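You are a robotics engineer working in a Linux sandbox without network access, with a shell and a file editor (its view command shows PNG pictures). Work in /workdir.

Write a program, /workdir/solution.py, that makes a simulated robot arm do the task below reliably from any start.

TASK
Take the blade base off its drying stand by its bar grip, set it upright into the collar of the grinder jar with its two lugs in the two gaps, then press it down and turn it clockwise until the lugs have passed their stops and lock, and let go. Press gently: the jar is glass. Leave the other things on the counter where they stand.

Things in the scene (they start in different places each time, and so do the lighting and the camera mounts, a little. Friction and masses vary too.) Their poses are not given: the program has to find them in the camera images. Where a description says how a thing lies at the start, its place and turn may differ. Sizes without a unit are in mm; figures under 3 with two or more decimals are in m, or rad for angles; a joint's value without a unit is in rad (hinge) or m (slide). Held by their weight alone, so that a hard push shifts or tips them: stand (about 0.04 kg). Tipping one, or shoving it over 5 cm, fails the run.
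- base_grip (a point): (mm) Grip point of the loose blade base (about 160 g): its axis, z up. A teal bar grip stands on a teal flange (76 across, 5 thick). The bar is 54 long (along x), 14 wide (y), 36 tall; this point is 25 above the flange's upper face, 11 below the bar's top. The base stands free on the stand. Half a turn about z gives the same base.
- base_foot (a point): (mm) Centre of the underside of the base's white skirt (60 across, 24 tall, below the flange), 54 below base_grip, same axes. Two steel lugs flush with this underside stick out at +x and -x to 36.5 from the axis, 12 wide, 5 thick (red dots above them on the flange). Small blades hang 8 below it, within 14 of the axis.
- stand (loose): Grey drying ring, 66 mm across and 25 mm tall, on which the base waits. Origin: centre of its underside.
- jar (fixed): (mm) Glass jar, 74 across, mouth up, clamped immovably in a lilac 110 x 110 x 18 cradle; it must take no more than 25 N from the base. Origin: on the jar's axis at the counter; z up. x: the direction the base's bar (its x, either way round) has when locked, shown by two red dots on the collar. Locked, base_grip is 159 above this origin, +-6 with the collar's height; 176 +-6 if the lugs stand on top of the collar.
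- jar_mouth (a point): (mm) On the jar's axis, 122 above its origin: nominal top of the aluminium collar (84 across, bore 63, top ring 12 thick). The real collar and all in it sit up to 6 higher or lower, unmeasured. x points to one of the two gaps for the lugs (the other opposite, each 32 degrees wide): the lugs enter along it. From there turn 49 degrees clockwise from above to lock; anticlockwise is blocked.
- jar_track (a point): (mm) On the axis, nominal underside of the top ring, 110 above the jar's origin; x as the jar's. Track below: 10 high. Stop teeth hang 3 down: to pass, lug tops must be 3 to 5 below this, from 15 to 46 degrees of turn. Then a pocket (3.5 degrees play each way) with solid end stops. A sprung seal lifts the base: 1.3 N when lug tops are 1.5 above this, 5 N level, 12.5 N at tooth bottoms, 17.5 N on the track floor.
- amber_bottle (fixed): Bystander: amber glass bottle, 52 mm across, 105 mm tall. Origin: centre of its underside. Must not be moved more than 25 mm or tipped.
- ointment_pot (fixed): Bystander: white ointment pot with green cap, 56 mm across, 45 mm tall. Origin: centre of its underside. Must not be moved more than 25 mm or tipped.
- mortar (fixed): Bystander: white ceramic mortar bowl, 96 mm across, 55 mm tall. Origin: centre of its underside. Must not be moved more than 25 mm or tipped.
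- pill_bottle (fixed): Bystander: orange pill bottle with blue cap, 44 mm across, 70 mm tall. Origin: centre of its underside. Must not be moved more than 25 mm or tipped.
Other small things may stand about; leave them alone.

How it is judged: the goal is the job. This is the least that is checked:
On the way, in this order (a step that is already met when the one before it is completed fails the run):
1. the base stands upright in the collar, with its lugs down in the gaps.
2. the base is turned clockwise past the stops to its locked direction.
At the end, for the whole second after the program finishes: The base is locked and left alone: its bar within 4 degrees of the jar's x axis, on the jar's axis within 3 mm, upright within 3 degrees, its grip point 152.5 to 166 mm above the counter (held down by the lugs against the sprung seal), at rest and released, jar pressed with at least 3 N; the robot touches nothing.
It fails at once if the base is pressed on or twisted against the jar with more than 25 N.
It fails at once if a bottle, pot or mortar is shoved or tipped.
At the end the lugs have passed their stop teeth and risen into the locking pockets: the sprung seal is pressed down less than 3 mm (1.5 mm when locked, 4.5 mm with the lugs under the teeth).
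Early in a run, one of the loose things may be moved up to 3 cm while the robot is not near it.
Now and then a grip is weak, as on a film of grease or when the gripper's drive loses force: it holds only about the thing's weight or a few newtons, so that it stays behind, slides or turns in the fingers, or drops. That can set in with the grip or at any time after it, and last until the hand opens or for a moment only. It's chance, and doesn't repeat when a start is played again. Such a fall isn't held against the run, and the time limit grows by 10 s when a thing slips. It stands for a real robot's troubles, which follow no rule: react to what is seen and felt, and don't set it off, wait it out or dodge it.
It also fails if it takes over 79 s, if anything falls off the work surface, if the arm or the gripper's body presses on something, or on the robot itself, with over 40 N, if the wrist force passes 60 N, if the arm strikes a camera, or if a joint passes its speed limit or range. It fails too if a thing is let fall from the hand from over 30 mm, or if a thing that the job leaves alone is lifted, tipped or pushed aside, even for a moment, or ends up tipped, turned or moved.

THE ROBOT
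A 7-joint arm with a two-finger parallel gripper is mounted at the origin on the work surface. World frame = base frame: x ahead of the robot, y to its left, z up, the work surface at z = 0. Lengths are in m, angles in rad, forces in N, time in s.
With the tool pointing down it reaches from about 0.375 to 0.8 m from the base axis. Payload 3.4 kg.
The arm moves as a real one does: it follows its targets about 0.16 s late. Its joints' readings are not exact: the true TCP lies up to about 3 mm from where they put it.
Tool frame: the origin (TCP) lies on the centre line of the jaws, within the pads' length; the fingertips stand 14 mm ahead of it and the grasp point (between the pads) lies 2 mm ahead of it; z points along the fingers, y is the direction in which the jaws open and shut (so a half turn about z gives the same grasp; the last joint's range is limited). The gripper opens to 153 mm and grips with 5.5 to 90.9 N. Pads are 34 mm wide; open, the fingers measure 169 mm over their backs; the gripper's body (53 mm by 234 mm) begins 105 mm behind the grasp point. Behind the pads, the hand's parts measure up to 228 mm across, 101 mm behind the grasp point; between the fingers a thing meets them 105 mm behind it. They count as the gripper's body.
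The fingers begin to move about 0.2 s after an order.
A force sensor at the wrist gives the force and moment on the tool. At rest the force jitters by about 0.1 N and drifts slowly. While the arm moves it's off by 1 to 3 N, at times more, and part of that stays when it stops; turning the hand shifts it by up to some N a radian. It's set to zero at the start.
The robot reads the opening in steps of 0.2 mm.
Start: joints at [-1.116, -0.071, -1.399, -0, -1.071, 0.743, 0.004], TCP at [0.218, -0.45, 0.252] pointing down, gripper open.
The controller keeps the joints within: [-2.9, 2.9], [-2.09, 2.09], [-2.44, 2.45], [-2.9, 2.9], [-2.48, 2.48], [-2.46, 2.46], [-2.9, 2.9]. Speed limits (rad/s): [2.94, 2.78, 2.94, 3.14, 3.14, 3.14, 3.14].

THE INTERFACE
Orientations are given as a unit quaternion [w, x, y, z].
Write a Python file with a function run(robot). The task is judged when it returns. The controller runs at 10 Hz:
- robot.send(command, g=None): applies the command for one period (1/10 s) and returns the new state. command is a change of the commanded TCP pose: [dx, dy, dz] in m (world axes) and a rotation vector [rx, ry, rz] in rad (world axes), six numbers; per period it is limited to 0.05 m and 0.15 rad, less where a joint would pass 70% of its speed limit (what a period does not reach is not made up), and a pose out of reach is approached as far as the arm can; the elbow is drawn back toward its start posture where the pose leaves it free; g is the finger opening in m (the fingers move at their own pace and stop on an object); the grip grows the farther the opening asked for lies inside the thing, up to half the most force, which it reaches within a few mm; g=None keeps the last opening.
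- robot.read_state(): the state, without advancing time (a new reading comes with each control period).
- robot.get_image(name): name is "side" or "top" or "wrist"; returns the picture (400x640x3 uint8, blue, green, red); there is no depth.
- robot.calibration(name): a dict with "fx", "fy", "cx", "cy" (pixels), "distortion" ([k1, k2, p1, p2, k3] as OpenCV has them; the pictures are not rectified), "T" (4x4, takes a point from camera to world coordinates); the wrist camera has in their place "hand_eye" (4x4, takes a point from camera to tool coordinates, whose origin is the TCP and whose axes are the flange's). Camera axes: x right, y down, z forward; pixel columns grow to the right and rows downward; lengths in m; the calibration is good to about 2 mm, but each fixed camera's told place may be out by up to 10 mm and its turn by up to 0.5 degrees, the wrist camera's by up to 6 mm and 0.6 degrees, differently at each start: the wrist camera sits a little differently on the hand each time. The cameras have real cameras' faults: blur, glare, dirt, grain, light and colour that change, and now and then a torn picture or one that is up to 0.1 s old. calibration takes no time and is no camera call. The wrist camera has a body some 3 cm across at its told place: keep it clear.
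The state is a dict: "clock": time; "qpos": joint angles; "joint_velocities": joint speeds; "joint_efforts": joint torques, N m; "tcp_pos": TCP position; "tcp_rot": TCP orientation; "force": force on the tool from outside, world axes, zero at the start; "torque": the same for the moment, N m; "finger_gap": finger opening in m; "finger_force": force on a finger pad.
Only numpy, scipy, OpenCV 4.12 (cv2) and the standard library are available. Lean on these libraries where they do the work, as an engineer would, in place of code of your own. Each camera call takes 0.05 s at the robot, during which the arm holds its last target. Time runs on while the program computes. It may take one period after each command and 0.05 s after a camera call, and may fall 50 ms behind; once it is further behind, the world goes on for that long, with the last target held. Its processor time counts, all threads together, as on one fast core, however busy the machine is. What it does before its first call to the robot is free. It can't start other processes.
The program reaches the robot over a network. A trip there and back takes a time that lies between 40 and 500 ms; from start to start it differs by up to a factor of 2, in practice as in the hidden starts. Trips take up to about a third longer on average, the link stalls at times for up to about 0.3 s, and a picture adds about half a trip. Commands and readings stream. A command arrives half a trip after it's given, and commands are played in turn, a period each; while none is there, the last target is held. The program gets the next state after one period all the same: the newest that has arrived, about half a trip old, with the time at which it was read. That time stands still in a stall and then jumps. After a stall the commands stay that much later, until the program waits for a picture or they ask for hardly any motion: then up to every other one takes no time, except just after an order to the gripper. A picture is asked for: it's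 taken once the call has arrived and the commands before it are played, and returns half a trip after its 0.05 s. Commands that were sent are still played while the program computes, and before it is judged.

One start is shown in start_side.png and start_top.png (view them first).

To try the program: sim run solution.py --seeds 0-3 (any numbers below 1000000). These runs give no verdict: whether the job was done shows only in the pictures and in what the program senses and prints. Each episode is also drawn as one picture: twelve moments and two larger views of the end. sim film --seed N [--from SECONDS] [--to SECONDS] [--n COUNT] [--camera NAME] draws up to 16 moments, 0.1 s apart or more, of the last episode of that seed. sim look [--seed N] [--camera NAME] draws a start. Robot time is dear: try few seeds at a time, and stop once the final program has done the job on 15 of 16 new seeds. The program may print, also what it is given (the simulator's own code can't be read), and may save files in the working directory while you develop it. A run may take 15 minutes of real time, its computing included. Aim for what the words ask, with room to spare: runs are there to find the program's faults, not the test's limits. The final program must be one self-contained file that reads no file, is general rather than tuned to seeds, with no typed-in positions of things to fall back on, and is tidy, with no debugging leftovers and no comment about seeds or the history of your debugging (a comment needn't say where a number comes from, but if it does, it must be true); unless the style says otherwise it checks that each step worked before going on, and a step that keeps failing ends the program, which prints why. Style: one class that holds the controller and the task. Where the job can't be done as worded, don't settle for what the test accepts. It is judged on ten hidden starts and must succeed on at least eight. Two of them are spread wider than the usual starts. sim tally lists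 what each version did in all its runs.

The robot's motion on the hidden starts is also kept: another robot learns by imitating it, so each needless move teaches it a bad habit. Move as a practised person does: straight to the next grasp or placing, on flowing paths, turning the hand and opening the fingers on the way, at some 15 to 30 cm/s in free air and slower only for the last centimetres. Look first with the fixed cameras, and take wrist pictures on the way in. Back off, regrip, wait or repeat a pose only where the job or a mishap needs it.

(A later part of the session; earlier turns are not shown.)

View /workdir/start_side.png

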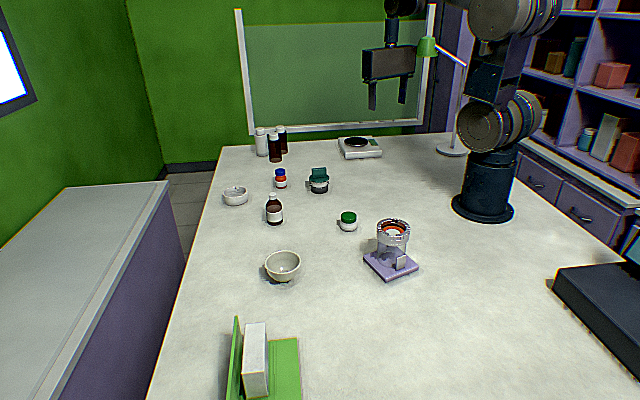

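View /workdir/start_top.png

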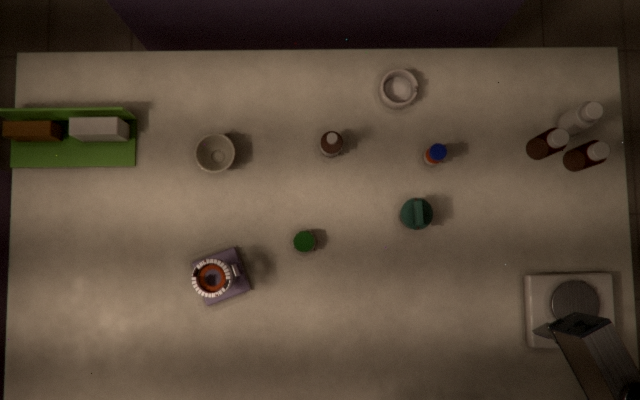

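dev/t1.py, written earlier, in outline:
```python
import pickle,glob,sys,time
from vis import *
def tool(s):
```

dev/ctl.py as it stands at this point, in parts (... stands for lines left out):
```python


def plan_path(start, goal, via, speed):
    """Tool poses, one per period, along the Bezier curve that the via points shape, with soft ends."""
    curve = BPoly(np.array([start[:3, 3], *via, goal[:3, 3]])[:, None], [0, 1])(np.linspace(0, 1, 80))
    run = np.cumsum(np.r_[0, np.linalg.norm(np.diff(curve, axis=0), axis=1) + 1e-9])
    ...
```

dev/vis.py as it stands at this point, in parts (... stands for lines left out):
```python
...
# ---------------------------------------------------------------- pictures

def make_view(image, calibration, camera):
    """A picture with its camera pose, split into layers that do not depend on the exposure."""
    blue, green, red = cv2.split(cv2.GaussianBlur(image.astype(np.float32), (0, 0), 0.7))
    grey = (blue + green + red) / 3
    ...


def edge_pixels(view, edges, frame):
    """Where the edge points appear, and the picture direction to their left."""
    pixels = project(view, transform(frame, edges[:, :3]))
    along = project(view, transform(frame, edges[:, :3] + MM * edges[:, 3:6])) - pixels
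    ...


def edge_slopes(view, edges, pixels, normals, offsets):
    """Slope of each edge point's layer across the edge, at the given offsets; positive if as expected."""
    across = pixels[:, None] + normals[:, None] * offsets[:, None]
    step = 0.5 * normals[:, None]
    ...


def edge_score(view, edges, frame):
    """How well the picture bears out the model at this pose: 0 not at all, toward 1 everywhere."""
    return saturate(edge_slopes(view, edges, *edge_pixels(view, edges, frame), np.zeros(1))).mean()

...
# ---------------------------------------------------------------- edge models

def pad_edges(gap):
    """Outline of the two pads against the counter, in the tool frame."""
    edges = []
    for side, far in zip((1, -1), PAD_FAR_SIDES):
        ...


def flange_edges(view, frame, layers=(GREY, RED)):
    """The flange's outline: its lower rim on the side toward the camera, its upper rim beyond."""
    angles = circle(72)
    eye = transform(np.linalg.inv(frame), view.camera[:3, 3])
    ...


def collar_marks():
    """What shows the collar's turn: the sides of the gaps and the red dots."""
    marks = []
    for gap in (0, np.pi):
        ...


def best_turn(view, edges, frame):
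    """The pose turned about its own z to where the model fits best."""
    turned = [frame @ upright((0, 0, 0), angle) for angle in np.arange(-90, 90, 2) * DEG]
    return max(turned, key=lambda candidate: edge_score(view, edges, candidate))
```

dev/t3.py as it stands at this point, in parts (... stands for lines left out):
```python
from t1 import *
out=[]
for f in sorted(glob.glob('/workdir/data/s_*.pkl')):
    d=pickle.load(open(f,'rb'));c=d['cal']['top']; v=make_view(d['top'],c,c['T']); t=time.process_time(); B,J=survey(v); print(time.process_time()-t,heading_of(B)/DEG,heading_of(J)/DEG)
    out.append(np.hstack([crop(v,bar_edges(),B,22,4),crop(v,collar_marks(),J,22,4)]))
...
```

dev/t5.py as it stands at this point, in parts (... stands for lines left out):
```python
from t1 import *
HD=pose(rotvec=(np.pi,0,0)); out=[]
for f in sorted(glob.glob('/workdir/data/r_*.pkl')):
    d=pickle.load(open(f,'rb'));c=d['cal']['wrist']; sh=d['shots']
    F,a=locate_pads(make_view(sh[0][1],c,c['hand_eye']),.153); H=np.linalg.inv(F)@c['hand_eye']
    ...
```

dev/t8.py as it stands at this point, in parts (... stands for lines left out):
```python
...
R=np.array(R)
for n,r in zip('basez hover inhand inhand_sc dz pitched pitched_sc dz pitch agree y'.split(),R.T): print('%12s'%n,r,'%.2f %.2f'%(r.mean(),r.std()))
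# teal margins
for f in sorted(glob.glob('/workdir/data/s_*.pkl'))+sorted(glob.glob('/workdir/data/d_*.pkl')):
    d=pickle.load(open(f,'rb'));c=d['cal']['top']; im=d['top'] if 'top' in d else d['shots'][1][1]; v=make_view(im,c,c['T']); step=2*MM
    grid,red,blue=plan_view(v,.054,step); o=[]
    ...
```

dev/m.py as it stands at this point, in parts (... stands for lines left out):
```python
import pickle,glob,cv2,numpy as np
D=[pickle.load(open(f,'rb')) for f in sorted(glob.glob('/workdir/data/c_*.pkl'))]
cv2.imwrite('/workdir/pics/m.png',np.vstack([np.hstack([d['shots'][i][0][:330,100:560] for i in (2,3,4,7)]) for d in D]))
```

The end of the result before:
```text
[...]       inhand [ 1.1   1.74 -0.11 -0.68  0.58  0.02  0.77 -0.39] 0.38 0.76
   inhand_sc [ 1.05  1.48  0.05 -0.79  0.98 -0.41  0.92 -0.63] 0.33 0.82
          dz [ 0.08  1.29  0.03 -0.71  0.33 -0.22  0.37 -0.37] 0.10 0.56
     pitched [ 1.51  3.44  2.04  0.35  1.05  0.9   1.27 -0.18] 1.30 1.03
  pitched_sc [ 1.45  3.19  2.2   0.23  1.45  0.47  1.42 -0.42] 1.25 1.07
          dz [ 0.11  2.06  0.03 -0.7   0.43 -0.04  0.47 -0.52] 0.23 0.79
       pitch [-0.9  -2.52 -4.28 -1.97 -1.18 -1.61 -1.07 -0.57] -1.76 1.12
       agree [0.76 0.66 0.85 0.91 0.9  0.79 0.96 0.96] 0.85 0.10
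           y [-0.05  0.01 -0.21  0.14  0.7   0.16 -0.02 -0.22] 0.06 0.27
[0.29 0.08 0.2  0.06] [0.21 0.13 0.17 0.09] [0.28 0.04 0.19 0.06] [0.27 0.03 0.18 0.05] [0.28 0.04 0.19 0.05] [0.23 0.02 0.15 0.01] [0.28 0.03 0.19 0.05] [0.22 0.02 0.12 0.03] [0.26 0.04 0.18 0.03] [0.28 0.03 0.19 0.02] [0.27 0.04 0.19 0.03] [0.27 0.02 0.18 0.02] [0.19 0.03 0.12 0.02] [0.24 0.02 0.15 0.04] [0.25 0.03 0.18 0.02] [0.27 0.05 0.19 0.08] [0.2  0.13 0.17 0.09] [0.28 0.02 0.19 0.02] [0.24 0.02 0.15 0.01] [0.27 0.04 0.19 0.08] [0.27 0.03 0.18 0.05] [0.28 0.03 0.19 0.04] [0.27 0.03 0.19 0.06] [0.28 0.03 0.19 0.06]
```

```bash
cd /workdir; cat > solution.py <<'E'
"""Takes the blade base off its stand and locks it into the collar of the grinder jar.

The top camera finds both parts roughly. The wrist camera, registered on the finger pads, measures them on
the way in by fitting edge models. The wrist force guides the entry, the press and the turn.
"""
from types import SimpleNamespace

import cv2
import numpy as np
from scipy.interpolate import BPoly
from scipy.optimize import least_squares
from scipy.spatial.transform import Rotation

MM = 1e-3
DEG = np.pi / 180

# The base, in the frame of its grip point.
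BAR_HALF_LENGTH, BAR_HALF_WIDTH, BAR_TOP = 27 * MM, 7 * MM, 11 * MM
FLANGE_TOP, FLANGE_BOTTOM, FOOT, LUG_REACH = -25 * MM, -30 * MM, -54 * MM, 36.5 * MM
GRIP_ON_STAND, GRIP_ON_COUNTER = 79 * MM, 62 * MM

# The collar, in the frame of the jar's mouth (x toward a gap).
MOUTH_HEIGHT = 122 * MM
BORE_RADIUS, COLLAR_RADIUS, GAP_HALF_ANGLE = 31.5 * MM, 42 * MM, 16 * DEG
LOCK_TURN = 49 * DEG
SEAL_REST, TRACK_FLOOR = -15.5 * MM, -22 * MM  # heights of the base's foot
SEAL_STIFFNESS, TOOTH_FORCE = 2.5 / MM, 12.5

# Sizes as the wrist pictures show them.
FLANGE_RADIUS = 37.45 * MM
SEAL_HOLE_RADIUS, SEAL_RADIUS, SEAL_TOP = 18.7 * MM, 29.5 * MM, -16.4 * MM
COLLAR_DOT_CIRCLE, FLANGE_DOT_CIRCLE, DOT_RADIUS = 38.4 * MM, 33 * MM, 2.1 * MM
PAD_TIP, PAD_CENTRE, PAD_FAR_SIDES = 10.7 * MM, -0.4 * MM, (16.15 * MM, 14.45 * MM)

# The robot.
PERIOD = 0.1
PAD_WIDTH = 34 * MM
INNER_REACH = 0.39
ARM_STIFFNESS = 12 / MM  # against a push along the tool
SENSOR_OFFSET = -231 * MM  # along the tool: the point about which the wrist moment is given
HAND_DOWN = np.diag([1.0, -1.0, -1.0, 1.0])

# The way the job is done.
TRAVEL_SPEED, APPROACH_SPEED, ACCELERATION, TURN_SPEED = 0.28, 0.16, 0.5, 0.8
HOVER, CARRY_HEIGHT = 85 * MM, 205 * MM
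GRASP_DEPTH = 9.5 * MM  # TCP below the grip point: a long hold, with the fingertips just over the flange
LOOK_GAP, OPEN_GAP = 70 * MM, 40 * MM
RIM_ZONE, RIM_LEAD = 2.2 * MM, 1.2 * MM  # how unsure the rim's height is; how far the target may lead there
TOUCH_FORCE, PRESS_FORCE, RELEASE_FORCE, SIDE_FORCE, FIRM_GRIP = 2.5, 15.3, 7.5, 2.0, 12.0
TWIST_LIMIT = 0.4
ATTEMPTS, LAST_START = 5, 65.0

GREY, RED = 0, 1  # picture layers: brightness, and red against blue-green


# ---------------------------------------------------------------- poses and paths

def pose(position=(0, 0, 0), rotvec=(0, 0, 0)):
    matrix = np.eye(4)
    matrix[:3, :3] = cv2.Rodrigues(np.array(rotvec, float))[0]
    matrix[:3, 3] = position
    return matrix


def upright(position, heading):
    return pose(position, (0, 0, heading))


def spin(angle):
    return pose(rotvec=(0, 0, angle))


def transform(frame, points):
    return np.asarray(points) @ frame[:3, :3].T + frame[:3, 3]


def heading_of(frame):
    """Direction of the x axis, 0 to 2 pi. The hand's last joint is in mid-range near pi."""
    return np.arctan2(frame[1, 0], frame[0, 0]) % (2 * np.pi)


def tilt_of(frame):
    return np.arccos(min(abs(frame[2, 2]), 1))


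def turn_between(start, end):
    return Rotation.from_matrix(end[:3, :3] @ start[:3, :3].T).as_rotvec()


def nearest_half_turn(angle, reference):
    return reference + (angle - reference + np.pi / 2) % np.pi - np.pi / 2


def handy(frame, bias=0.0):
    """Of a part's two equal poses, the one that keeps the last joint nearer to its middle (plus `bias`)."""
    middle = np.pi + np.arctan2(frame[1, 3], frame[0, 3]) + bias
    return frame if np.cos(heading_of(frame) - middle) > 0 else frame @ spin(np.pi)


def ease(share):
    return share * share * (3 - 2 * share)


def midway(start, goal):
    """A via point between two poses, at the higher one's level, that keeps the path within reach."""
    middle = (start[:2, 3] + goal[:2, 3]) / 2
    stretch = max(1, 2 * INNER_REACH / np.linalg.norm(middle) - 1)
    return np.r_[middle * stretch, max(start[2, 3], goal[2, 3])]


def plan_path(start, goal, via, speed):
    """Tool poses, one per period, along the Bezier curve that the via points shape, with soft ends."""
    curve = BPoly(np.array([start[:3, 3], *via, goal[:3, 3]])[:, None], [0, 1])(np.linspace(0, 1, 80))
    distance = np.cumsum(np.r_[0, np.linalg.norm(np.diff(curve, axis=0), axis=1) + 1e-9])
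    yaw = heading_of(goal) - heading_of(start)
    tilt = turn_between(spin(yaw) @ start, goal)
    peak = min(speed, np.sqrt(ACCELERATION * distance[-1]))
    ramp = max(peak / ACCELERATION, PERIOD)
    duration = max(distance[-1] / peak + ramp, np.hypot(yaw, np.linalg.norm(tilt)) / TURN_SPEED)
    count = int(np.ceil(duration / PERIOD))
    time = (np.arange(count) + 0.5) * PERIOD
    pace = ease((np.minimum(time, count * PERIOD - time) / ramp).clip(0, 1))
    for turned, gone in zip(ease(np.arange(1, count + 1) / count), np.cumsum(pace) / pace.sum()):
        target = pose(rotvec=tilt * turned) @ spin(yaw * turned) @ start
        target[:3, 3] = [np.interp(gone * distance[-1], distance, axis) for axis in curve.T]
        yield target


# ---------------------------------------------------------------- pictures

def make_view(image, calibration, camera):
    """A picture with its camera pose, split into layers that do not depend on the exposure."""
    blue, green, red = cv2.split(cv2.GaussianBlur(image.astype(np.float32), (0, 0), 0.7))
    grey = (blue + green + red) / 3
    level = cv2.blur(grey, (121, 121)) + 3
    layers = np.stack([grey / level, (red - (green + blue) / 2) / level])
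    return SimpleNamespace(image=image, layers=layers, camera=camera, calibration=calibration)


def project(view, points):
    c = view.calibration
    local = (points - view.camera[:3, 3]) @ view.camera[:3, :3]
    xy = local[..., :2] / local[..., 2:]
    r2 = np.minimum((xy ** 2).sum(-1, keepdims=True), 1.5)
    k1, k2, _, _, k3 = c["distortion"]
    return xy * (1 + r2 * (k1 + r2 * (k2 + r2 * k3))) * (c["fx"], c["fy"]) + (c["cx"], c["cy"])


def sample(image, pixels):
    return cv2.remap(image, pixels.astype(np.float32), None, cv2.INTER_LINEAR)


def find_ring(view, z, colour, rings):
    """Where on the level z a colour best matches rings (inner radius, outer radius, weight), and how well.
    `colour` rates the log ratios of red and of blue to green."""
    step = 2 * MM
    x, y = np.meshgrid(np.arange(0.25, 0.85, step), np.arange(-0.5, 0.5, step))
    grid = np.dstack([x, y, np.full_like(x, z)])
    logs = cv2.GaussianBlur(np.log(view.image.astype(np.float32) + 6), (0, 0), 0.8)
    logs -= np.median(logs[:320:4, ::4], (0, 1))
    blue, green, red = cv2.split(sample(logs, project(view, grid)))
    radius = np.hypot(*np.mgrid[-28:29, -28:29]) * step
    masks = [((radius >= inner) & (radius < outer), weight) for inner, outer, weight in rings]
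    kernel = sum(weight * mask / mask.sum() for mask, weight in masks)
    _, strength, _, (column, row) = cv2.minMaxLoc(cv2.filter2D(colour(red - green, blue - green), -1, kernel))
    return grid[row, column], strength


def spot_base(view, height):
    """Rough pose of the base from its teal flange, supposing its grip point is at this height."""
    centre, strength = find_ring(view, height + FLANGE_TOP, lambda red, blue: (-red - np.abs(blue)).clip(0, 0.2),
                                 [(0, 37 * MM, 1), (42 * MM, 52 * MM, -1)])
    return pose(centre - (0, 0, FLANGE_TOP)), strength


def spot_mouth(view):
    """Rough pose of the jar's mouth from its orange seal."""
    centre, strength = find_ring(view, MOUTH_HEIGHT + SEAL_TOP, lambda red, blue: red.clip(0, 0.6),
                                 [(17 * MM, 29 * MM, 1), (0, 11 * MM, -0.5), (35 * MM, 43 * MM, -0.5)])
    return pose(centre - (0, 0, SEAL_TOP)), strength


# ---------------------------------------------------------------- edge models
# One row per edge point: position (3), direction along the edge (3), picture layer, and a sign:
# +1 if the layer is higher on the edge's left as the camera sees it, -1 if lower, 0 if either.

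def circle(count):
    return (np.arange(count) + 0.5) * 2 * np.pi / count


def arc(radius, z, angles, layer, sign, centre=(0, 0)):
    c, s, one = np.cos(angles), np.sin(angles), np.ones(len(angles))
    return np.c_[centre[0] + radius * c, centre[1] + radius * s, z * one, -s, c, 0 * one, layer * one, sign * one]


def line(start, end, count, sign):
    along = np.subtract(end, start) / np.linalg.norm(np.subtract(end, start))
    return np.c_[np.linspace(start, end, count), np.tile([*along, GREY, sign], (count, 1))]


def dot(radius, angle, z):
    return arc(DOT_RADIUS, z, circle(10), RED, 1, (radius * np.cos(angle), radius * np.sin(angle)))


def pad_edges(gap):
    """Outline of the two pads against the counter, in the tool frame."""
    edges = []
    for side, far in zip((1, -1), PAD_FAR_SIDES):
        y = PAD_CENTRE + side * gap / 2
        edges += [line((-14 * MM, y, PAD_TIP), (12 * MM, y, PAD_TIP), 20, side),
                  line((far, y, PAD_TIP - 3 * MM), (far, y, PAD_TIP - 30 * MM), 14, side)]
    return np.vstack(edges)


def flange_edges(view, frame, layers=(GREY, RED)):
    """The flange's outline: its lower rim on the side toward the camera, its upper rim beyond."""
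    angles = circle(72)
    eye = transform(np.linalg.inv(frame), view.camera[:3, 3])
    facing = eye[0] * np.cos(angles) + eye[1] * np.sin(angles) > FLANGE_RADIUS
    z = np.where(facing, FLANGE_BOTTOM, FLANGE_TOP)
    return np.vstack([arc(FLANGE_RADIUS, z, angles, layer, -1) for layer in layers])


def bar_edges():
    """What shows the base's turn: the bar's top and the red dots."""
    x, y, z = BAR_HALF_LENGTH, BAR_HALF_WIDTH, BAR_TOP
    return np.vstack([line((2 * MM - x, s * y, z), (x - 2 * MM, s * y, z), 18, 0) for s in (1, -1)]
                     + [line((s * x, 2 * MM - y, z), (s * x, y - 2 * MM, z), 6, 0) for s in (1, -1)]
                     + [dot(FLANGE_DOT_CIRCLE, end, FLANGE_TOP) for end in (0, np.pi)])


def held_edges(view, frame, layers=(GREY, RED)):
    """The parts of a held base that the fingers leave in sight."""
    rim = flange_edges(view, frame, layers)
    return np.vstack([rim[(rim[:, 0] < 8 * MM) | (rim[:, 1] < -25 * MM)],
                      line((-LUG_REACH, -4.5 * MM, FOOT), (-LUG_REACH, 4.5 * MM, FOOT), 10, 0),
                      dot(FLANGE_DOT_CIRCLE, np.pi, FLANGE_TOP)])


def collar_rings():
    return np.vstack([arc(SEAL_HOLE_RADIUS, SEAL_TOP, circle(36), RED, -1),
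                      arc(SEAL_RADIUS, SEAL_TOP, circle(24), RED, 1),
                      arc(BORE_RADIUS, 0, circle(48), GREY, -1)])


def collar_marks():
    """What shows the collar's turn: the sides of the gaps and the red dots."""
    marks = []
    for gap in (0, np.pi):
        marks.append(dot(COLLAR_DOT_CIRCLE, gap - LOCK_TURN, 0))
        for side in (1, -1):
            way = spin(gap + side * GAP_HALF_ANGLE)[:3, 0]
            marks.append(line(way * 32.5 * MM, way * 37.5 * MM, 5, side))
    return np.vstack(marks)


def collar_edges():
    angles = circle(90)
    solid = angles[np.abs(np.sin(angles)) > np.sin(GAP_HALF_ANGLE + 3 * DEG)]
    return np.vstack([arc(SEAL_HOLE_RADIUS, SEAL_TOP, circle(48), RED, -1),
                      arc(BORE_RADIUS, 0, solid, GREY, -1),
                      arc(COLLAR_RADIUS, 0, solid[::2], GREY, 0),
                      collar_marks()])


# ---------------------------------------------------------------- fitting the models

def saturate(slope):
    return slope / (np.abs(slope) + 0.05)


def edge_pixels(view, edges, frame):
    """Where the edge points appear, and the picture direction to their left."""
    pixels = project(view, transform(frame, edges[:, :3]))
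    along = project(view, transform(frame, edges[:, :3] + MM * edges[:, 3:6])) - pixels
    return pixels, along[:, ::-1] * (1, -1) / np.linalg.norm(along, axis=1, keepdims=True)


def edge_slopes(view, edges, pixels, normals, offsets):
    """Slope of each edge point's layer across the edge, at the given offsets; positive if as expected."""
    across = pixels[:, None] + normals[:, None] * offsets[:, None]
    step = 0.5 * normals[:, None]
    slopes = [sample(layer, across + step) - sample(layer, across - step) for layer in view.layers]
    slopes = np.where(edges[:, 6:7] == GREY, *slopes)
    return np.where(edges[:, 7:] == 0, np.abs(slopes), slopes * edges[:, 7:])


def edge_score(view, edges, frame):
    """How well the picture bears out the model at this pose: 0 not at all, toward 1 everywhere."""
    return saturate(edge_slopes(view, edges, *edge_pixels(view, edges, frame), np.zeros(1))).mean()


def best_slide(view, edges, frame, reach):
    """Slides the model level by up to `reach` pixels; returns the best score and that pose."""
    size = (2 * reach + 1,) * 2
    total = 0
    for pixel, normal, (layer, sign) in zip(*edge_pixels(view, edges, frame), edges[:, 6:]):
        left, right = (cv2.getRectSubPix(view.layers[int(layer)], size, tuple(pixel + side * normal))
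                       for side in (1, -1))
        total = total + saturate(float(sign) * (left - right) / 2)
    _, score, _, best = cv2.minMaxLoc(total / len(edges))
    centre = transform(frame, edges[:, :3].mean(0))
    per_metre = (project(view, centre + MM * np.eye(3)[:2]) - project(view, centre)).T / MM
    return score, pose((*np.linalg.solve(per_metre, np.subtract(best, reach)), 0)) @ frame


def search(view, edges, guess, reach, heights=(0,)):
    """The best pose among those `heights` mm above the guess and up to `reach` pixels to its side."""
    slides = [best_slide(view, edges, pose((0, 0, height * MM)) @ guess, reach) for height in heights]
    return max(slides, key=lambda slide: slide[0])[1]


def best_turn(view, edges, frame):
    """The pose turned about its own z to where the model fits best."""
    turned = [frame @ spin(angle) for angle in np.arange(-90, 90, 2) * DEG]
    return max(turned, key=lambda candidate: edge_score(view, edges, candidate))


def fit_edges(view, edges, frame, shift, turn=(0, 0, 0), windows=(4, 2.5, 1.5)):
    """Refines a pose that may be out by about `shift` mm and `turn` degrees in its own axes (0: fixed).
    Returns the pose and the share of edge points that agree with it."""
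    spread = np.r_[np.multiply(shift, MM), np.multiply(turn, DEG)]
    free = spread > 0

    def placed(x):
        change = np.zeros(6)
        change[free] = x * spread[free]
        return frame @ pose(change[:3], change[3:])

    def misses(x):
        return ((project(view, transform(placed(x), edges[:, :3])) - found) * normals).sum(1)

    x = np.zeros(free.sum())
    for window in windows:
        pixels, normals = edge_pixels(view, edges, placed(x))
        offsets = np.arange(-window, window + 0.01, 0.125)
        slopes = cv2.GaussianBlur(edge_slopes(view, edges, pixels, normals, offsets), (0, 1), 2.5)
        peak = slopes.argmax(1)
        weight = saturate(slopes.max(1).clip(0)) * (peak > 0) * (peak < len(offsets) - 1)
        found = pixels + normals * offsets[peak, None]
        x = least_squares(lambda x: np.r_[weight * misses(x), 0.3 * x], x, loss="cauchy",
                          f_scale=window / 5, max_nfev=12, ftol=1e-4).x
    return placed(x), np.mean((weight > 0.25) & (np.abs(misses(x)) < 1))


def locate_pads(view, gap):
    edges = pad_edges(gap)
    return fit_edges(view, edges, search(view, edges, np.eye(4), 22, range(-8, 9, 2)), (3, 3, 4), (0, 0, 0.4))


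def locate_collar(view, guess):
    frame = search(view, collar_rings(), guess, 40, (-7, 0, 7))
    frame, _ = fit_edges(view, collar_rings(), frame, (3, 3, 6), windows=(3, 2))
    frame = best_turn(view, collar_marks(), frame)
    return fit_edges(view, collar_edges(), frame, (3, 3, 6), (0, 0, 3), (2.5, 2, 1.5))


def refine_base(view, frame, tilt):
    frame, _ = fit_edges(view, flange_edges(view, frame), frame, (3, 3, 5), (tilt, tilt, 0))
    frame = best_turn(view, bar_edges(), frame)
    edges = np.vstack([flange_edges(view, frame, [GREY]), bar_edges()])
    return fit_edges(view, edges, frame, (3, 3, 4), (tilt, tilt, 3), (2, 1.5))


def locate_standing_base(view, guess):
    """The base on its stand, whose known height is a better gauge of distance than the flange's size."""
    frame, agreement = refine_base(view, search(view, flange_edges(view, guess), guess, 70), 0)
    ray = transform(frame, (0, 0, FLANGE_TOP)) - view.camera[:3, 3]
    error = GRIP_ON_STAND - frame[2, 3]
    return pose(0.7 * error * ray / ray[2]) @ frame, agreement * (abs(error) < 8 * MM)


def locate_fallen_base(view, guess):
    """The base where it has fallen, bar up but perhaps leaning, at a height only roughly known."""
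    guess, _ = spot_base(view, guess[2, 3])
    flange = pose((0, 0, FLANGE_TOP))
    leans = [(0, 0, 0)] + [lean * DEG * spin(way)[:3, 0] for lean in (14, 28) for way in circle(8)]
    slides = []
    for lean in leans:
        for height in (-8 * MM, 6 * MM, 20 * MM):
            frame = pose((0, 0, height)) @ guess @ flange @ pose(rotvec=lean) @ np.linalg.inv(flange)
            slides.append(best_slide(view, flange_edges(view, frame)[::2], frame, 16))
    slides.sort(key=lambda slide: -slide[0])
    fits = [refine_base(view, frame, 8) for _, frame in slides[:10]]
    return max(fits, key=lambda fit: edge_score(view, np.vstack([flange_edges(view, fit[0]), bar_edges()]), fit[0]))


def locate_held_base(view, guess):
    """The base between the pads, where it can only slide and swing; a slight swing cannot be told from none."""
    frame = search(view, held_edges(view, guess), guess, 30, range(-24, 1, 6))
    swung, swung_agreement = fit_edges(view, held_edges(view, frame), frame, (5, 1, 5), (0, 10, 0), (6, 4, 2.5, 1.5))
    if np.linalg.norm(turn_between(frame, swung)) > 6 * DEG:
        return swung, swung_agreement
    return fit_edges(view, held_edges(view, frame, [GREY]), frame, (3, 1, 3))


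# ---------------------------------------------------------------- the robot's work

class BladeBaseFitter:
    """The controller and the task. A step that goes wrong raises RuntimeError, and run() picks up from there."""

    def __init__(self, robot):
        self.robot = robot
        self.cameras = {name: robot.calibration(name) for name in ("top", "side", "wrist")}
        self.hand_eye = self.cameras["wrist"]["hand_eye"]
        self.state = robot.read_state()
        self.fresh = True  # whether the last period brought a new reading
        self.target = self.tool()
        self.zero = np.zeros(6)  # wrist reading with the base hanging free
        self.mouth = None  # pose of the jar's mouth
        self.hold = None  # pose of the base in the tool frame
        self.askew = False  # whether the base may have shifted or may lean in the fingers

    # ------------------------------------------------------------ sensing

    def tool(self):
        return pose(self.state["tcp_pos"], Rotation.from_quat(self.state["tcp_rot"], scalar_first=True).as_rotvec())

    def reading(self):
        return np.r_[self.state["force"], self.state["torque"]]

    def wrench(self):
        return self.reading() - self.zero

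    def excess_gap(self):
        return self.state["finger_gap"] - 2 * BAR_HALF_WIDTH

    def holding(self):
        return -3 * MM < self.excess_gap() < 8 * MM

    def firm_grip(self):
        return abs(self.excess_gap()) < MM and self.state["finger_force"] > FIRM_GRIP

    def check_hold(self):
        if self.excess_gap() < -3 * MM:
            raise RuntimeError("the base has slipped out of the fingers")

    def foot(self, tool=None):
        """The held base's foot relative to the jar's mouth, in world axes."""
        tool = self.tool() if tool is None else tool
        return transform(tool @ self.hold, (0, 0, FOOT)) - self.mouth[:3, 3]

    def turned(self, tool=None):
        """How far the hand has turned clockwise from the gaps."""
        tool = self.tool() if tool is None else tool
        return nearest_half_turn(heading_of(self.mouth) - heading_of(tool @ self.hold), LOCK_TURN / 2)

    def in_collar(self):
        foot = self.foot()
        return np.linalg.norm(foot[:2]) < 8 * MM and foot[2] < -RIM_ZONE

    def view(self, name):
        image = self.robot.get_image(name)
        self.state = self.robot.read_state()
        camera = self.tool() @ self.hand_eye if name == "wrist" else self.cameras[name]["T"]
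        return make_view(image, self.cameras[name], camera)

    def look(self):
        """A wrist picture with the arm at rest. Targets count from the measured pose again, which cancels sag."""
        self.wait(3)
        view = self.view("wrist")
        self.target = self.tool()
        return view

    # ------------------------------------------------------------ moving

    def step(self, target, gap=None):
        clock = self.state["clock"]
        self.state = self.robot.send(np.r_[target[:3, 3] - self.target[:3, 3], turn_between(self.target, target)], gap)
        self.target = target
        self.fresh = self.state["clock"] > clock

    def wait(self, periods, gap=None):
        for _ in range(periods):
            self.step(self.target, gap)

    def move(self, goal, via=(), speed=TRAVEL_SPEED, gap=None, check=None):
        for target in plan_path(self.target, goal, via, speed):
            self.step(target, gap)
            if check:
                check()

    def nudge(self, down=0.0, turn=0.0, side=None):
        """One small move of the held base: down, clockwise about its axis, and sideways.
        Unless told otherwise it gives way to side forces."""
        if side is None:
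            force = self.wrench()[:2]
            side = force * (1 - SIDE_FORCE / max(np.linalg.norm(force), SIDE_FORCE)) * 0.02 * MM * self.fresh
        pivot = transform(self.target @ self.hold, (0, 0, FOOT))
        self.step(upright(pivot + (*side, -down), -turn) @ pose(-pivot) @ self.target)
        self.check_hold()

    def close(self):
        """Closes the fingers and tells whether they have a firm hold on the bar."""
        for _ in range(15):
            self.wait(1, 0.0)
            if self.firm_grip() or self.excess_gap() < -3 * MM:
                break
        return self.firm_grip()

    def open(self):
        for _ in range(15):
            self.wait(1, OPEN_GAP)
            if self.state["finger_gap"] > OPEN_GAP / 2:
                return
        raise RuntimeError("the fingers do not open")

    # ------------------------------------------------------------ finding things

    def register_wrist_camera(self):
        """Corrects the wrist camera's told mount by where it sees the finger pads."""
        for _ in range(3):
            view = make_view(self.robot.get_image("wrist"), self.cameras["wrist"], self.hand_eye)
            pads, agreement = locate_pads(view, self.state["finger_gap"])
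            if agreement > 0.7:
                self.hand_eye = np.linalg.inv(pads) @ self.hand_eye
                return
        print("The finger pads are not clear in the wrist picture; going on with the camera's told mount.")

    def survey(self):
        """Finds the jar and the base from above; returns the base's pose."""
        for _ in range(4):
            view = self.view("top")
            (base, teal), (mouth, orange) = spot_base(view, GRIP_ON_STAND), spot_mouth(view)
            if teal > 0.06 and orange > 0.12:
                mouth, _ = fit_edges(view, collar_rings(), mouth, (3, 3, 0), windows=(2, 1.5))
                self.mouth = handy(best_turn(view, collar_marks(), mouth), LOCK_TURN / 2)
                base, _ = fit_edges(view, flange_edges(view, base), base, (3, 3, 0), windows=(2, 1.5))
                return best_turn(view, bar_edges(), base)
        raise RuntimeError("the top camera does not show both the base and the jar")

    def find_lost_base(self):
        """Rough pose of a base that has left the hand: on the collar, or else on the counter or the stand."""
        if np.linalg.norm(self.target[:2, 3] - self.mouth[:2, 3]) < 60 * MM:
            self.move(upright((*self.target[:2, 3], CARRY_HEIGHT + 55 * MM), heading_of(self.target)) @ HAND_DOWN,
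                      gap=LOOK_GAP)
        self.wait(3, LOOK_GAP)
        sightings = []
        for name in ("wrist", "top", "side"):
            view = self.look() if name == "wrist" else self.view(name)
            base, strength = spot_base(view, self.mouth[2, 3] + SEAL_REST / 2 - FOOT)
            if np.linalg.norm(base[:2, 3] - self.mouth[:2, 3]) > 35 * MM:
                base, strength = spot_base(view, GRIP_ON_COUNTER)
            sightings.append((strength, base))
            if strength > 0.1:
                break
        strength, base = max(sightings, key=lambda sighting: sighting[0])
        if strength < 0.04:
            raise RuntimeError("no camera shows the base")
        return upright(base[:3, 3], heading_of(self.target))

    # ------------------------------------------------------------ steps of the task

    def pick(self, guess, on_stand):
        """Comes in over the base, measures it, and takes it by the bar."""
        hover = handy(guess) @ HAND_DOWN
        hover[2, 3] = max(guess[2, 3], GRIP_ON_STAND) + HOVER
        self.move(hover, [midway(self.target, hover)], gap=LOOK_GAP)
        for _ in range(2):
            base, agreement = (locate_standing_base if on_stand else locate_fallen_base)(self.look(), guess)
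            if agreement > 0.4 and tilt_of(base) < 38 * DEG:
                break
        else:
            raise RuntimeError("the wrist camera does not show the base bar up")
        if tilt_of(base) < 5 * DEG:
            base = upright(base[:3, 3], heading_of(base))
        if base[:3, 0] @ hover[:3, 0] < 0:
            base = base @ spin(np.pi)

        def check_way():
            if np.linalg.norm(self.state["force"] - free) > 10:
                self.move(hover)
                raise RuntimeError("the hand met something on its way to the bar")

        free = self.state["force"]
        self.move(base @ pose((0, 0, -GRASP_DEPTH)) @ HAND_DOWN, transform(base, [(0, 0, 50 * MM), (0, 0, 25 * MM)]),
                  APPROACH_SPEED, OPEN_GAP, check_way)
        self.wait(1)
        if not self.close():
            self.open()
            if not self.close():
                self.open()
                self.move(hover)
                raise RuntimeError("the fingers get no firm hold on the bar")
        grip = transform(np.linalg.inv(self.tool()), base[:3, 3])
        self.hold = pose((grip[0], 0, grip[2])) @ HAND_DOWN
        self.askew = not on_stand

    def viewpoint(self):
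        """The pose, nearest to the straight way to the jar, from which the collar shows beside the held base."""
        here, mouth = self.target[:2, 3], self.mouth[:2, 3]
        hidden, clear = np.array((21 * MM, -4 * MM, 0)), 100 * MM  # tool frame: the spot behind the base
        options = []
        for heading in np.linspace(heading_of(self.mouth), heading_of(self.target), 5):
            for bearing in np.arange(-75, 76, 15) * DEG:
                ahead = transform(spin(heading) @ HAND_DOWN, hidden - clear * spin(bearing)[:3, 0])[:2]
                spot = mouth - ahead
                cost = (np.linalg.norm(spot - here) + np.linalg.norm(ahead)
                        + 0.03 * abs(heading - heading_of(self.mouth))
                        + 10 * max(0, INNER_REACH - np.linalg.norm(spot)))
                options.append((cost, upright((*spot, CARRY_HEIGHT), heading) @ HAND_DOWN))
        return min(options, key=lambda option: option[0])[1]

    def carry(self):
        """Lifts the base and brings it up to the jar; one picture measures the collar and the base in the hand."""
        goal = self.viewpoint()
        above = np.r_[self.target[:2, 3], max(CARRY_HEIGHT, self.target[2, 3] + 30 * MM)]
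        self.move(goal, [above, above, midway(self.target, goal)], check=self.check_hold)
        for _ in range(3):
            view = self.look()
            self.check_hold()
            mouth, collar_agreement = locate_collar(view, self.mouth)
            held, base_agreement = locate_held_base(view, self.tool() @ self.hold)
            if collar_agreement > 0.5 and base_agreement > 0.35:
                break
        else:
            raise RuntimeError("the wrist camera does not show the collar and the held base clearly")
        self.zero = self.reading()
        self.mouth = upright(mouth[:3, 3], nearest_half_turn(heading_of(mouth), heading_of(self.mouth)))
        seen = np.linalg.inv(self.tool()) @ held
        shift = seen[:3, 3] - self.hold[:3, 3]
        if self.askew or abs(shift[0]) > 2.5 * MM or abs(shift[2]) > 4 * MM or tilt_of(seen) > DEG:
            print("The base may have shifted in the fingers; going by where it is seen.")
            self.hold, self.askew = seen, True
        else:
            self.hold[0, 3] += shift[0] / 2

    def placed(self, height, turn=0.0):
        """The tool pose that has the base on the jar's axis with its foot at this height over the mouth."""
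        return self.mouth @ upright((0, 0, height - FOOT), -turn) @ np.linalg.inv(self.hold)

    def insert(self):
        """Brings the skirt into the bore, lugs in the gaps. If it lands on the rim, shifts away from that side."""
        goal = self.placed(5 * MM)
        above = np.r_[goal[:2, 3], max(CARRY_HEIGHT, goal[2, 3] + 25 * MM)]
        self.move(goal, [above, above], APPROACH_SPEED, check=self.check_hold)
        for _ in range(5):
            contact = self.pass_rim()
            if contact is None:
                return
            if np.linalg.norm(contact) < 6 * MM:
                break
            print("The skirt touched the rim; shifting.")
            self.mouth[:2, 3] -= 1.5 * MM * contact / np.linalg.norm(contact)
            self.move(self.placed(3 * MM), check=self.check_hold)
        raise RuntimeError("the base does not enter the collar")

    def pass_rim(self):
        """Lowers the foot past the rim. Returns None, or where it touched (from the base's axis) after backing off.
        The target never leads the measured pose by much, which bounds the force however late the readings are."""
        quiet = [self.zero]
        for count in range(70):
            foot = self.foot()
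            if count >= 3 and self.wrench()[2] > TOUCH_FORCE:
                self.zero = np.median(quiet, axis=0)
                return self.back_off()
            if foot[2] < -RIM_ZONE:
                self.zero = np.median(quiet, axis=0)
                return None
            down = self.foot(self.target)[2] - min(foot[2], RIM_ZONE) + RIM_LEAD
            side = np.zeros(2)
            if count >= 3:
                quiet.append(self.reading())
                side = -0.15 * foot[:2] if foot[2] > 0 else side
            if foot[2] > MM and np.linalg.norm(foot[:2]) > 0.7 * MM:
                down = 0
            self.nudge(np.clip(down, 0.1 * MM, 0.7 * MM) * self.fresh, side=side * self.fresh)
        raise RuntimeError("the arm does not follow down into the collar")

    def back_off(self):
        """Lifts off the rim, and works out from the wrist moment where the base touched it."""
        wrenches = [self.wrench()]
        self.mouth[2, 3] += self.foot()[2]
        for target in plan_path(self.target, pose((0, 0, 4 * MM)) @ self.target, (), APPROACH_SPEED):
            self.step(target)
            wrenches.append(self.wrench())
        for _ in range(3):
            self.wait(1)
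            wrenches.append(self.wrench())
        fx, fy, fz, mx, my, _ = max(wrenches, key=lambda wrench: wrench[2])
        offset = transform(self.tool(), (0, 0, SENSOR_OFFSET)) - self.mouth[:3, 3] - self.foot()
        return np.array((-my - offset[2] * fx, mx - offset[2] * fy)) / fz + offset[:2]

    def press(self, force):
        """Presses the seal with this force. The depth is predicted from pose and force read at the same instant,
        so late readings cause no overshoot."""
        lowest = self.mouth[2, 3] + TRACK_FLOOR - FOOT - GRASP_DEPTH - 8 * MM
        give, down = force / ARM_STIFFNESS, 0.3 * MM
        for _ in range(80):
            short = force - self.wrench()[2]
            if abs(short) < 1 and abs(down) < 0.25 * MM:
                return
            if self.target[2, 3] < lowest:
                break
            if abs(short) < 3 and abs(down) < 0.1 * MM:
                give += 0.08 * MM * short * self.fresh
            goal = self.state["tcp_pos"][2] - short / SEAL_STIFFNESS - give
            down = np.clip(0.6 * (self.target[2, 3] - goal), -0.5 * MM, min(max(down, 0) + 0.4 * MM, 1.6 * MM))
            self.nudge(down)
        raise RuntimeError("the seal does not push back as it should")

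    def regrip(self):
        """Takes a new, square hold while the collar carries the base."""
        print("Taking a new hold in the collar.")
        pried = np.arctan(max(self.excess_gap(), 0) / PAD_WIDTH)
        turn = self.turned() - pried
        self.open()
        self.hold, self.askew = pose((0, 0, -GRASP_DEPTH)) @ HAND_DOWN, False
        goal = self.placed(SEAL_REST, turn)
        goal[2, 3] = min(goal[2, 3], self.target[2, 3])
        self.move(goal, speed=0.06)
        self.wait(1)
        self.close()
        self.check_hold()

    def twist(self, angle, force):
        """Turns the pressed base clockwise to this angle. Stops if the press or the grip fails or the lugs catch."""
        remaining = angle - self.turned(self.target)
        count = 4 + int(16 * abs(remaining) / LOCK_TURN)
        shares = np.r_[np.diff(ease(np.linspace(0, 1, count + 1))), np.zeros(10)]
        for share in shares:
            self.nudge(0.04 * MM * np.clip(force - self.wrench()[2], -2, 2) * self.fresh, remaining * share)
            wrench = self.wrench()
            caught = abs(wrench[5]) > TWIST_LIMIT
            if caught or wrench[2] < TOOTH_FORCE or not self.firm_grip():
                print("The turn was stopped: " + ("the lugs caught." if caught else "the grip gave."))
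                back = self.turned() - self.turned(self.target) - (2 * DEG if caught else 0)
                self.nudge(turn=max(back, -0.14))
                self.wait(3)
                return caught and self.turned() > LOCK_TURN - 2 * DEG
            if share == 0 and self.turned() > angle - 1.5 * DEG:
                return True
        return False

    def rises_into_pockets(self):
        """Eases the press. In the pockets the base follows the hand up on the seal; under the teeth it cannot."""
        height, force = self.state["tcp_pos"][2], self.wrench()[2]
        self.press(RELEASE_FORCE)
        return (self.state["tcp_pos"][2] - height) * SEAL_STIFFNESS > 0.75 * (force - self.wrench()[2])

    def lock(self):
        """Presses the lugs below the teeth, turns them past, and lets them rise into their pockets."""
        if self.askew:
            self.press(TOUCH_FORCE + 1)
            self.regrip()
        angle = LOCK_TURN
        for force in PRESS_FORCE + 0.5 * np.arange(4):
            self.press(force)
            if not self.firm_grip():
                self.regrip()
                self.press(force)
            if self.twist(angle, force):
                if self.rises_into_pockets():
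                    return
                angle = LOCK_TURN + 2.5 * DEG
        raise RuntimeError("the lugs do not reach their pockets")

    def let_go(self):
        self.open()
        self.move(pose((0, 0, 60 * MM)) @ self.target)

    def run(self):
        self.register_wrist_camera()
        untouched = True
        for _ in range(ATTEMPTS):
            try:
                if not self.holding():
                    on_stand, untouched = untouched, False
                    self.pick(self.survey() if on_stand else self.find_lost_base(), on_stand)
                if not self.in_collar():
                    self.carry()
                    self.insert()
                self.lock()
                self.let_go()
                print("The base is locked.")
                return
            except RuntimeError as mishap:
                print(f"Mishap: {mishap}.")
                untouched = self.mouth is None
            if self.state["clock"] > LAST_START:
                break
        print("Giving up: the mishap above could not be put right.")


def run(robot):
    BladeBaseFitter(robot).run()
E
cd dev; cat > t9.py <<'E'
import sys; sys.path.insert(0,'/workdir')
from t1 import tool,crop,pickle,glob,time
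from solution import *
np.set_printoptions(precision=2,suppress=True,linewidth=200)
for f in sorted(glob.glob('/workdir/data/s_*.pkl')):
    d=pickle.load(open(f,'rb'));c=d['cal']['top']; v=make_view(d['top'],c,c['T']); (b,t),(m,o)=spot_base(v,.079),spot_mouth(v); print(b[:2,3],round(t,2),m[:2,3],round(o,2))
for f in sorted(glob.glob('/workdir/data/r_*.pkl')):
    d=pickle.load(open(f,'rb'));c=d['cal']['wrist']; sh=d['shots']
    F,a=locate_pads(make_view(sh[0][1],c,c['hand_eye']),.153); H=np.linalg.inv(F)@c['hand_eye']
    v=make_view(sh[2][1],c,tool(sh[2][2])@H); g,s=spot_base(v,.079); B,a=locate_standing_base(v,g); t=time.process_time(); B2,a2=locate_fallen_base(v,pose((0,0,.062)));t=time.process_time()-t
    T=tool(sh[3][2]); v=make_view(sh[3][1],c,T@H); Hd,a3=locate_held_base(v,T@pose((0,0,-.009))@HAND_DOWN)
    print(round(s,2),B[:3,3]/MM,round(a,2),'| fallen',(B2-B)[:3,3]/MM,round(tilt_of(B2)/DEG,1),round(a2,2),round(t,2),'| held',(np.linalg.inv(T)@Hd)[:3,3]/MM,round(tilt_of(Hd)/DEG,1),round(a3,2))
out=[]
for f in sorted(glob.glob('/workdir/data/d_*.pkl')):
    d=pickle.load(open(f,'rb'));c=d['cal']['wrist']; sh=d['shots']
    v=make_view(sh[3][1],c,tool(sh[3][2])@c['hand_eye']); r=[]
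    for vv in (v,make_view(sh[4][1],d['cal']['top'],d['cal']['top']['T']),make_view(sh[5][1],d['cal']['side'],d['cal']['side']['T'])):
        b,s=spot_base(vv,.062); r+=[*b[:2,3],s]
    B,a=locate_fallen_base(v,pose((0,0,.062))); print(np.array(r),B[:3,3]/MM,round(tilt_of(B)/DEG,1),round(a,2))
    out.append(crop(v,np.vstack([flange_edges(v,B),bar_edges()]),B,60,3))
cv2.imwrite('/workdir/pics/m.png',np.vstack([np.hstack(out[:4]),np.hstack(out[4:])]))
E
python3 t9.py
```

View /workdir/pics/m.png

```text
[ 0.53 -0.2 ] 0.2 [0.55 0.09] 0.24
[0.39 0.27] 0.17 [ 0.52 -0.22] 0.31
[0.51 0.21] 0.19 [ 0.46 -0.26] 0.5
[ 0.54 -0.1 ] 0.19 [0.41 0.26] 0.49
[0.58 0.24] 0.19 [ 0.5  -0.22] 0.52
[ 0.47 -0.13] 0.15 [0.48 0.15] 0.5
[ 0.56 -0.23] 0.19 [0.53 0.07] 0.52
[0.63 0.2 ] 0.11 [ 0.52 -0.08] 0.48
[ 0.47 -0.04] 0.19 [0.59 0.17] 0.48
[ 0.57 -0.22] 0.19 [0.46 0.15] 0.47
[0.59 0.25] 0.2 [ 0.47 -0.06] 0.48
[ 0.52 -0.16] 0.19 [0.51 0.14] 0.49
[0.43 0.28] 0.11 [ 0.56 -0.19] 0.52
[ 0.49 -0.25] 0.16 [0.41 0.15] 0.51
[ 0.5  -0.18] 0.18 [0.46 0.23] 0.5
[ 0.45 -0.14] 0.19 [0.56 0.21] 0.44
0.18 [ 498.67 -181.93   79.3 ] 0.63 | fallen [1.   0.24 0.04] 2.0 0.73 0.29 | held [ 0.24 -0.   -9.28] 0.1 0.96
0.14 [635.58 188.88  78.94] 0.54 | fallen [ 0.33  1.04 -0.38] 2.1 0.58 0.28 | held [ 2.02 -0.2  -9.38] 0.1 0.75
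0.2 [599.16 255.13  78.71] 0.69 | fallen [-0.27  0.82 -1.5 ] 1.8 0.78 0.28 | held [ 1.25 -0.08 -9.91] 0.1 0.76
0.13 [435.91 277.58  79.59] 0.56 | fallen [0.57 1.03 0.47] 2.0 0.68 0.28 | held [ 1.17 -0.19 -7.68] 0.1 0.87
0.19 [459.08 -40.89  78.48] 0.56 | fallen [-1.23  0.75 -0.42] 2.5 0.73 0.29 | held [ 1.54  0.06 -8.75] 0.1 0.54
0.2 [ 524.75 -205.14   79.02] 0.55 | fallen [ 0.62  0.59 -0.61] 1.8 0.76 0.28 | held [ -0.36  -0.19 -11.16] 0.1 0.93
0.18 [ 568.33 -210.11   79.16] 0.69 | fallen [-0.06  0.27  0.67] 0.9 0.7 0.28 | held [ 1.21 -0.07 -9.44] 0.1 0.96
0.2 [ 490.27 -247.9    78.42] 0.57 | fallen [-0.81  0.87  0.11] 2.2 0.69 0.28 | held [  0.49  -0.07 -10.44] 0.1 0.96
0.19 [ 525.02 -160.14   78.46] 0.6 | fallen [-0.58  0.46 -1.97] 1.8 0.81 0.28 | held [ 0.29 -0.36 -9.89] 0.1 0.63
[0.48 0.03 0.09 0.47 0.03 0.09 0.57 0.03 0.04] [494.92  32.25  81.35] 33.9 0.3
[0.56 0.13 0.19 0.57 0.13 0.08 0.57 0.   0.08] [564.23 129.32  63.05] 6.3 0.59
[ 0.45 -0.14  0.18  0.48 -0.29  0.02  0.45 -0.15  0.11] [ 452.35 -130.61   81.11] 0.7 0.5
[0.5  0.03 0.19 0.5  0.03 0.1  0.46 0.   0.13] [494.93  29.29  52.41] 0.3 0.6
[ 0.48 -0.02  0.08  0.49 -0.01  0.06  0.5  -0.01  0.09] [483.8  -13.43  69.59] 14.8 0.41
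[ 0.4  -0.05  0.09  0.37 -0.18  0.03  0.42 -0.05  0.14] [399.84 -50.53  80.75] 29.0 0.36
[ 0.43 -0.02  0.19  0.43 -0.01  0.19  0.42 -0.    0.17] [427.33 -16.85  55.62] 2.1 0.73
[ 0.46  0.    0.07  0.47 -0.01  0.06  0.39  0.    0.13] [480.44  -4.02  49.52] 32.0 0.32
```

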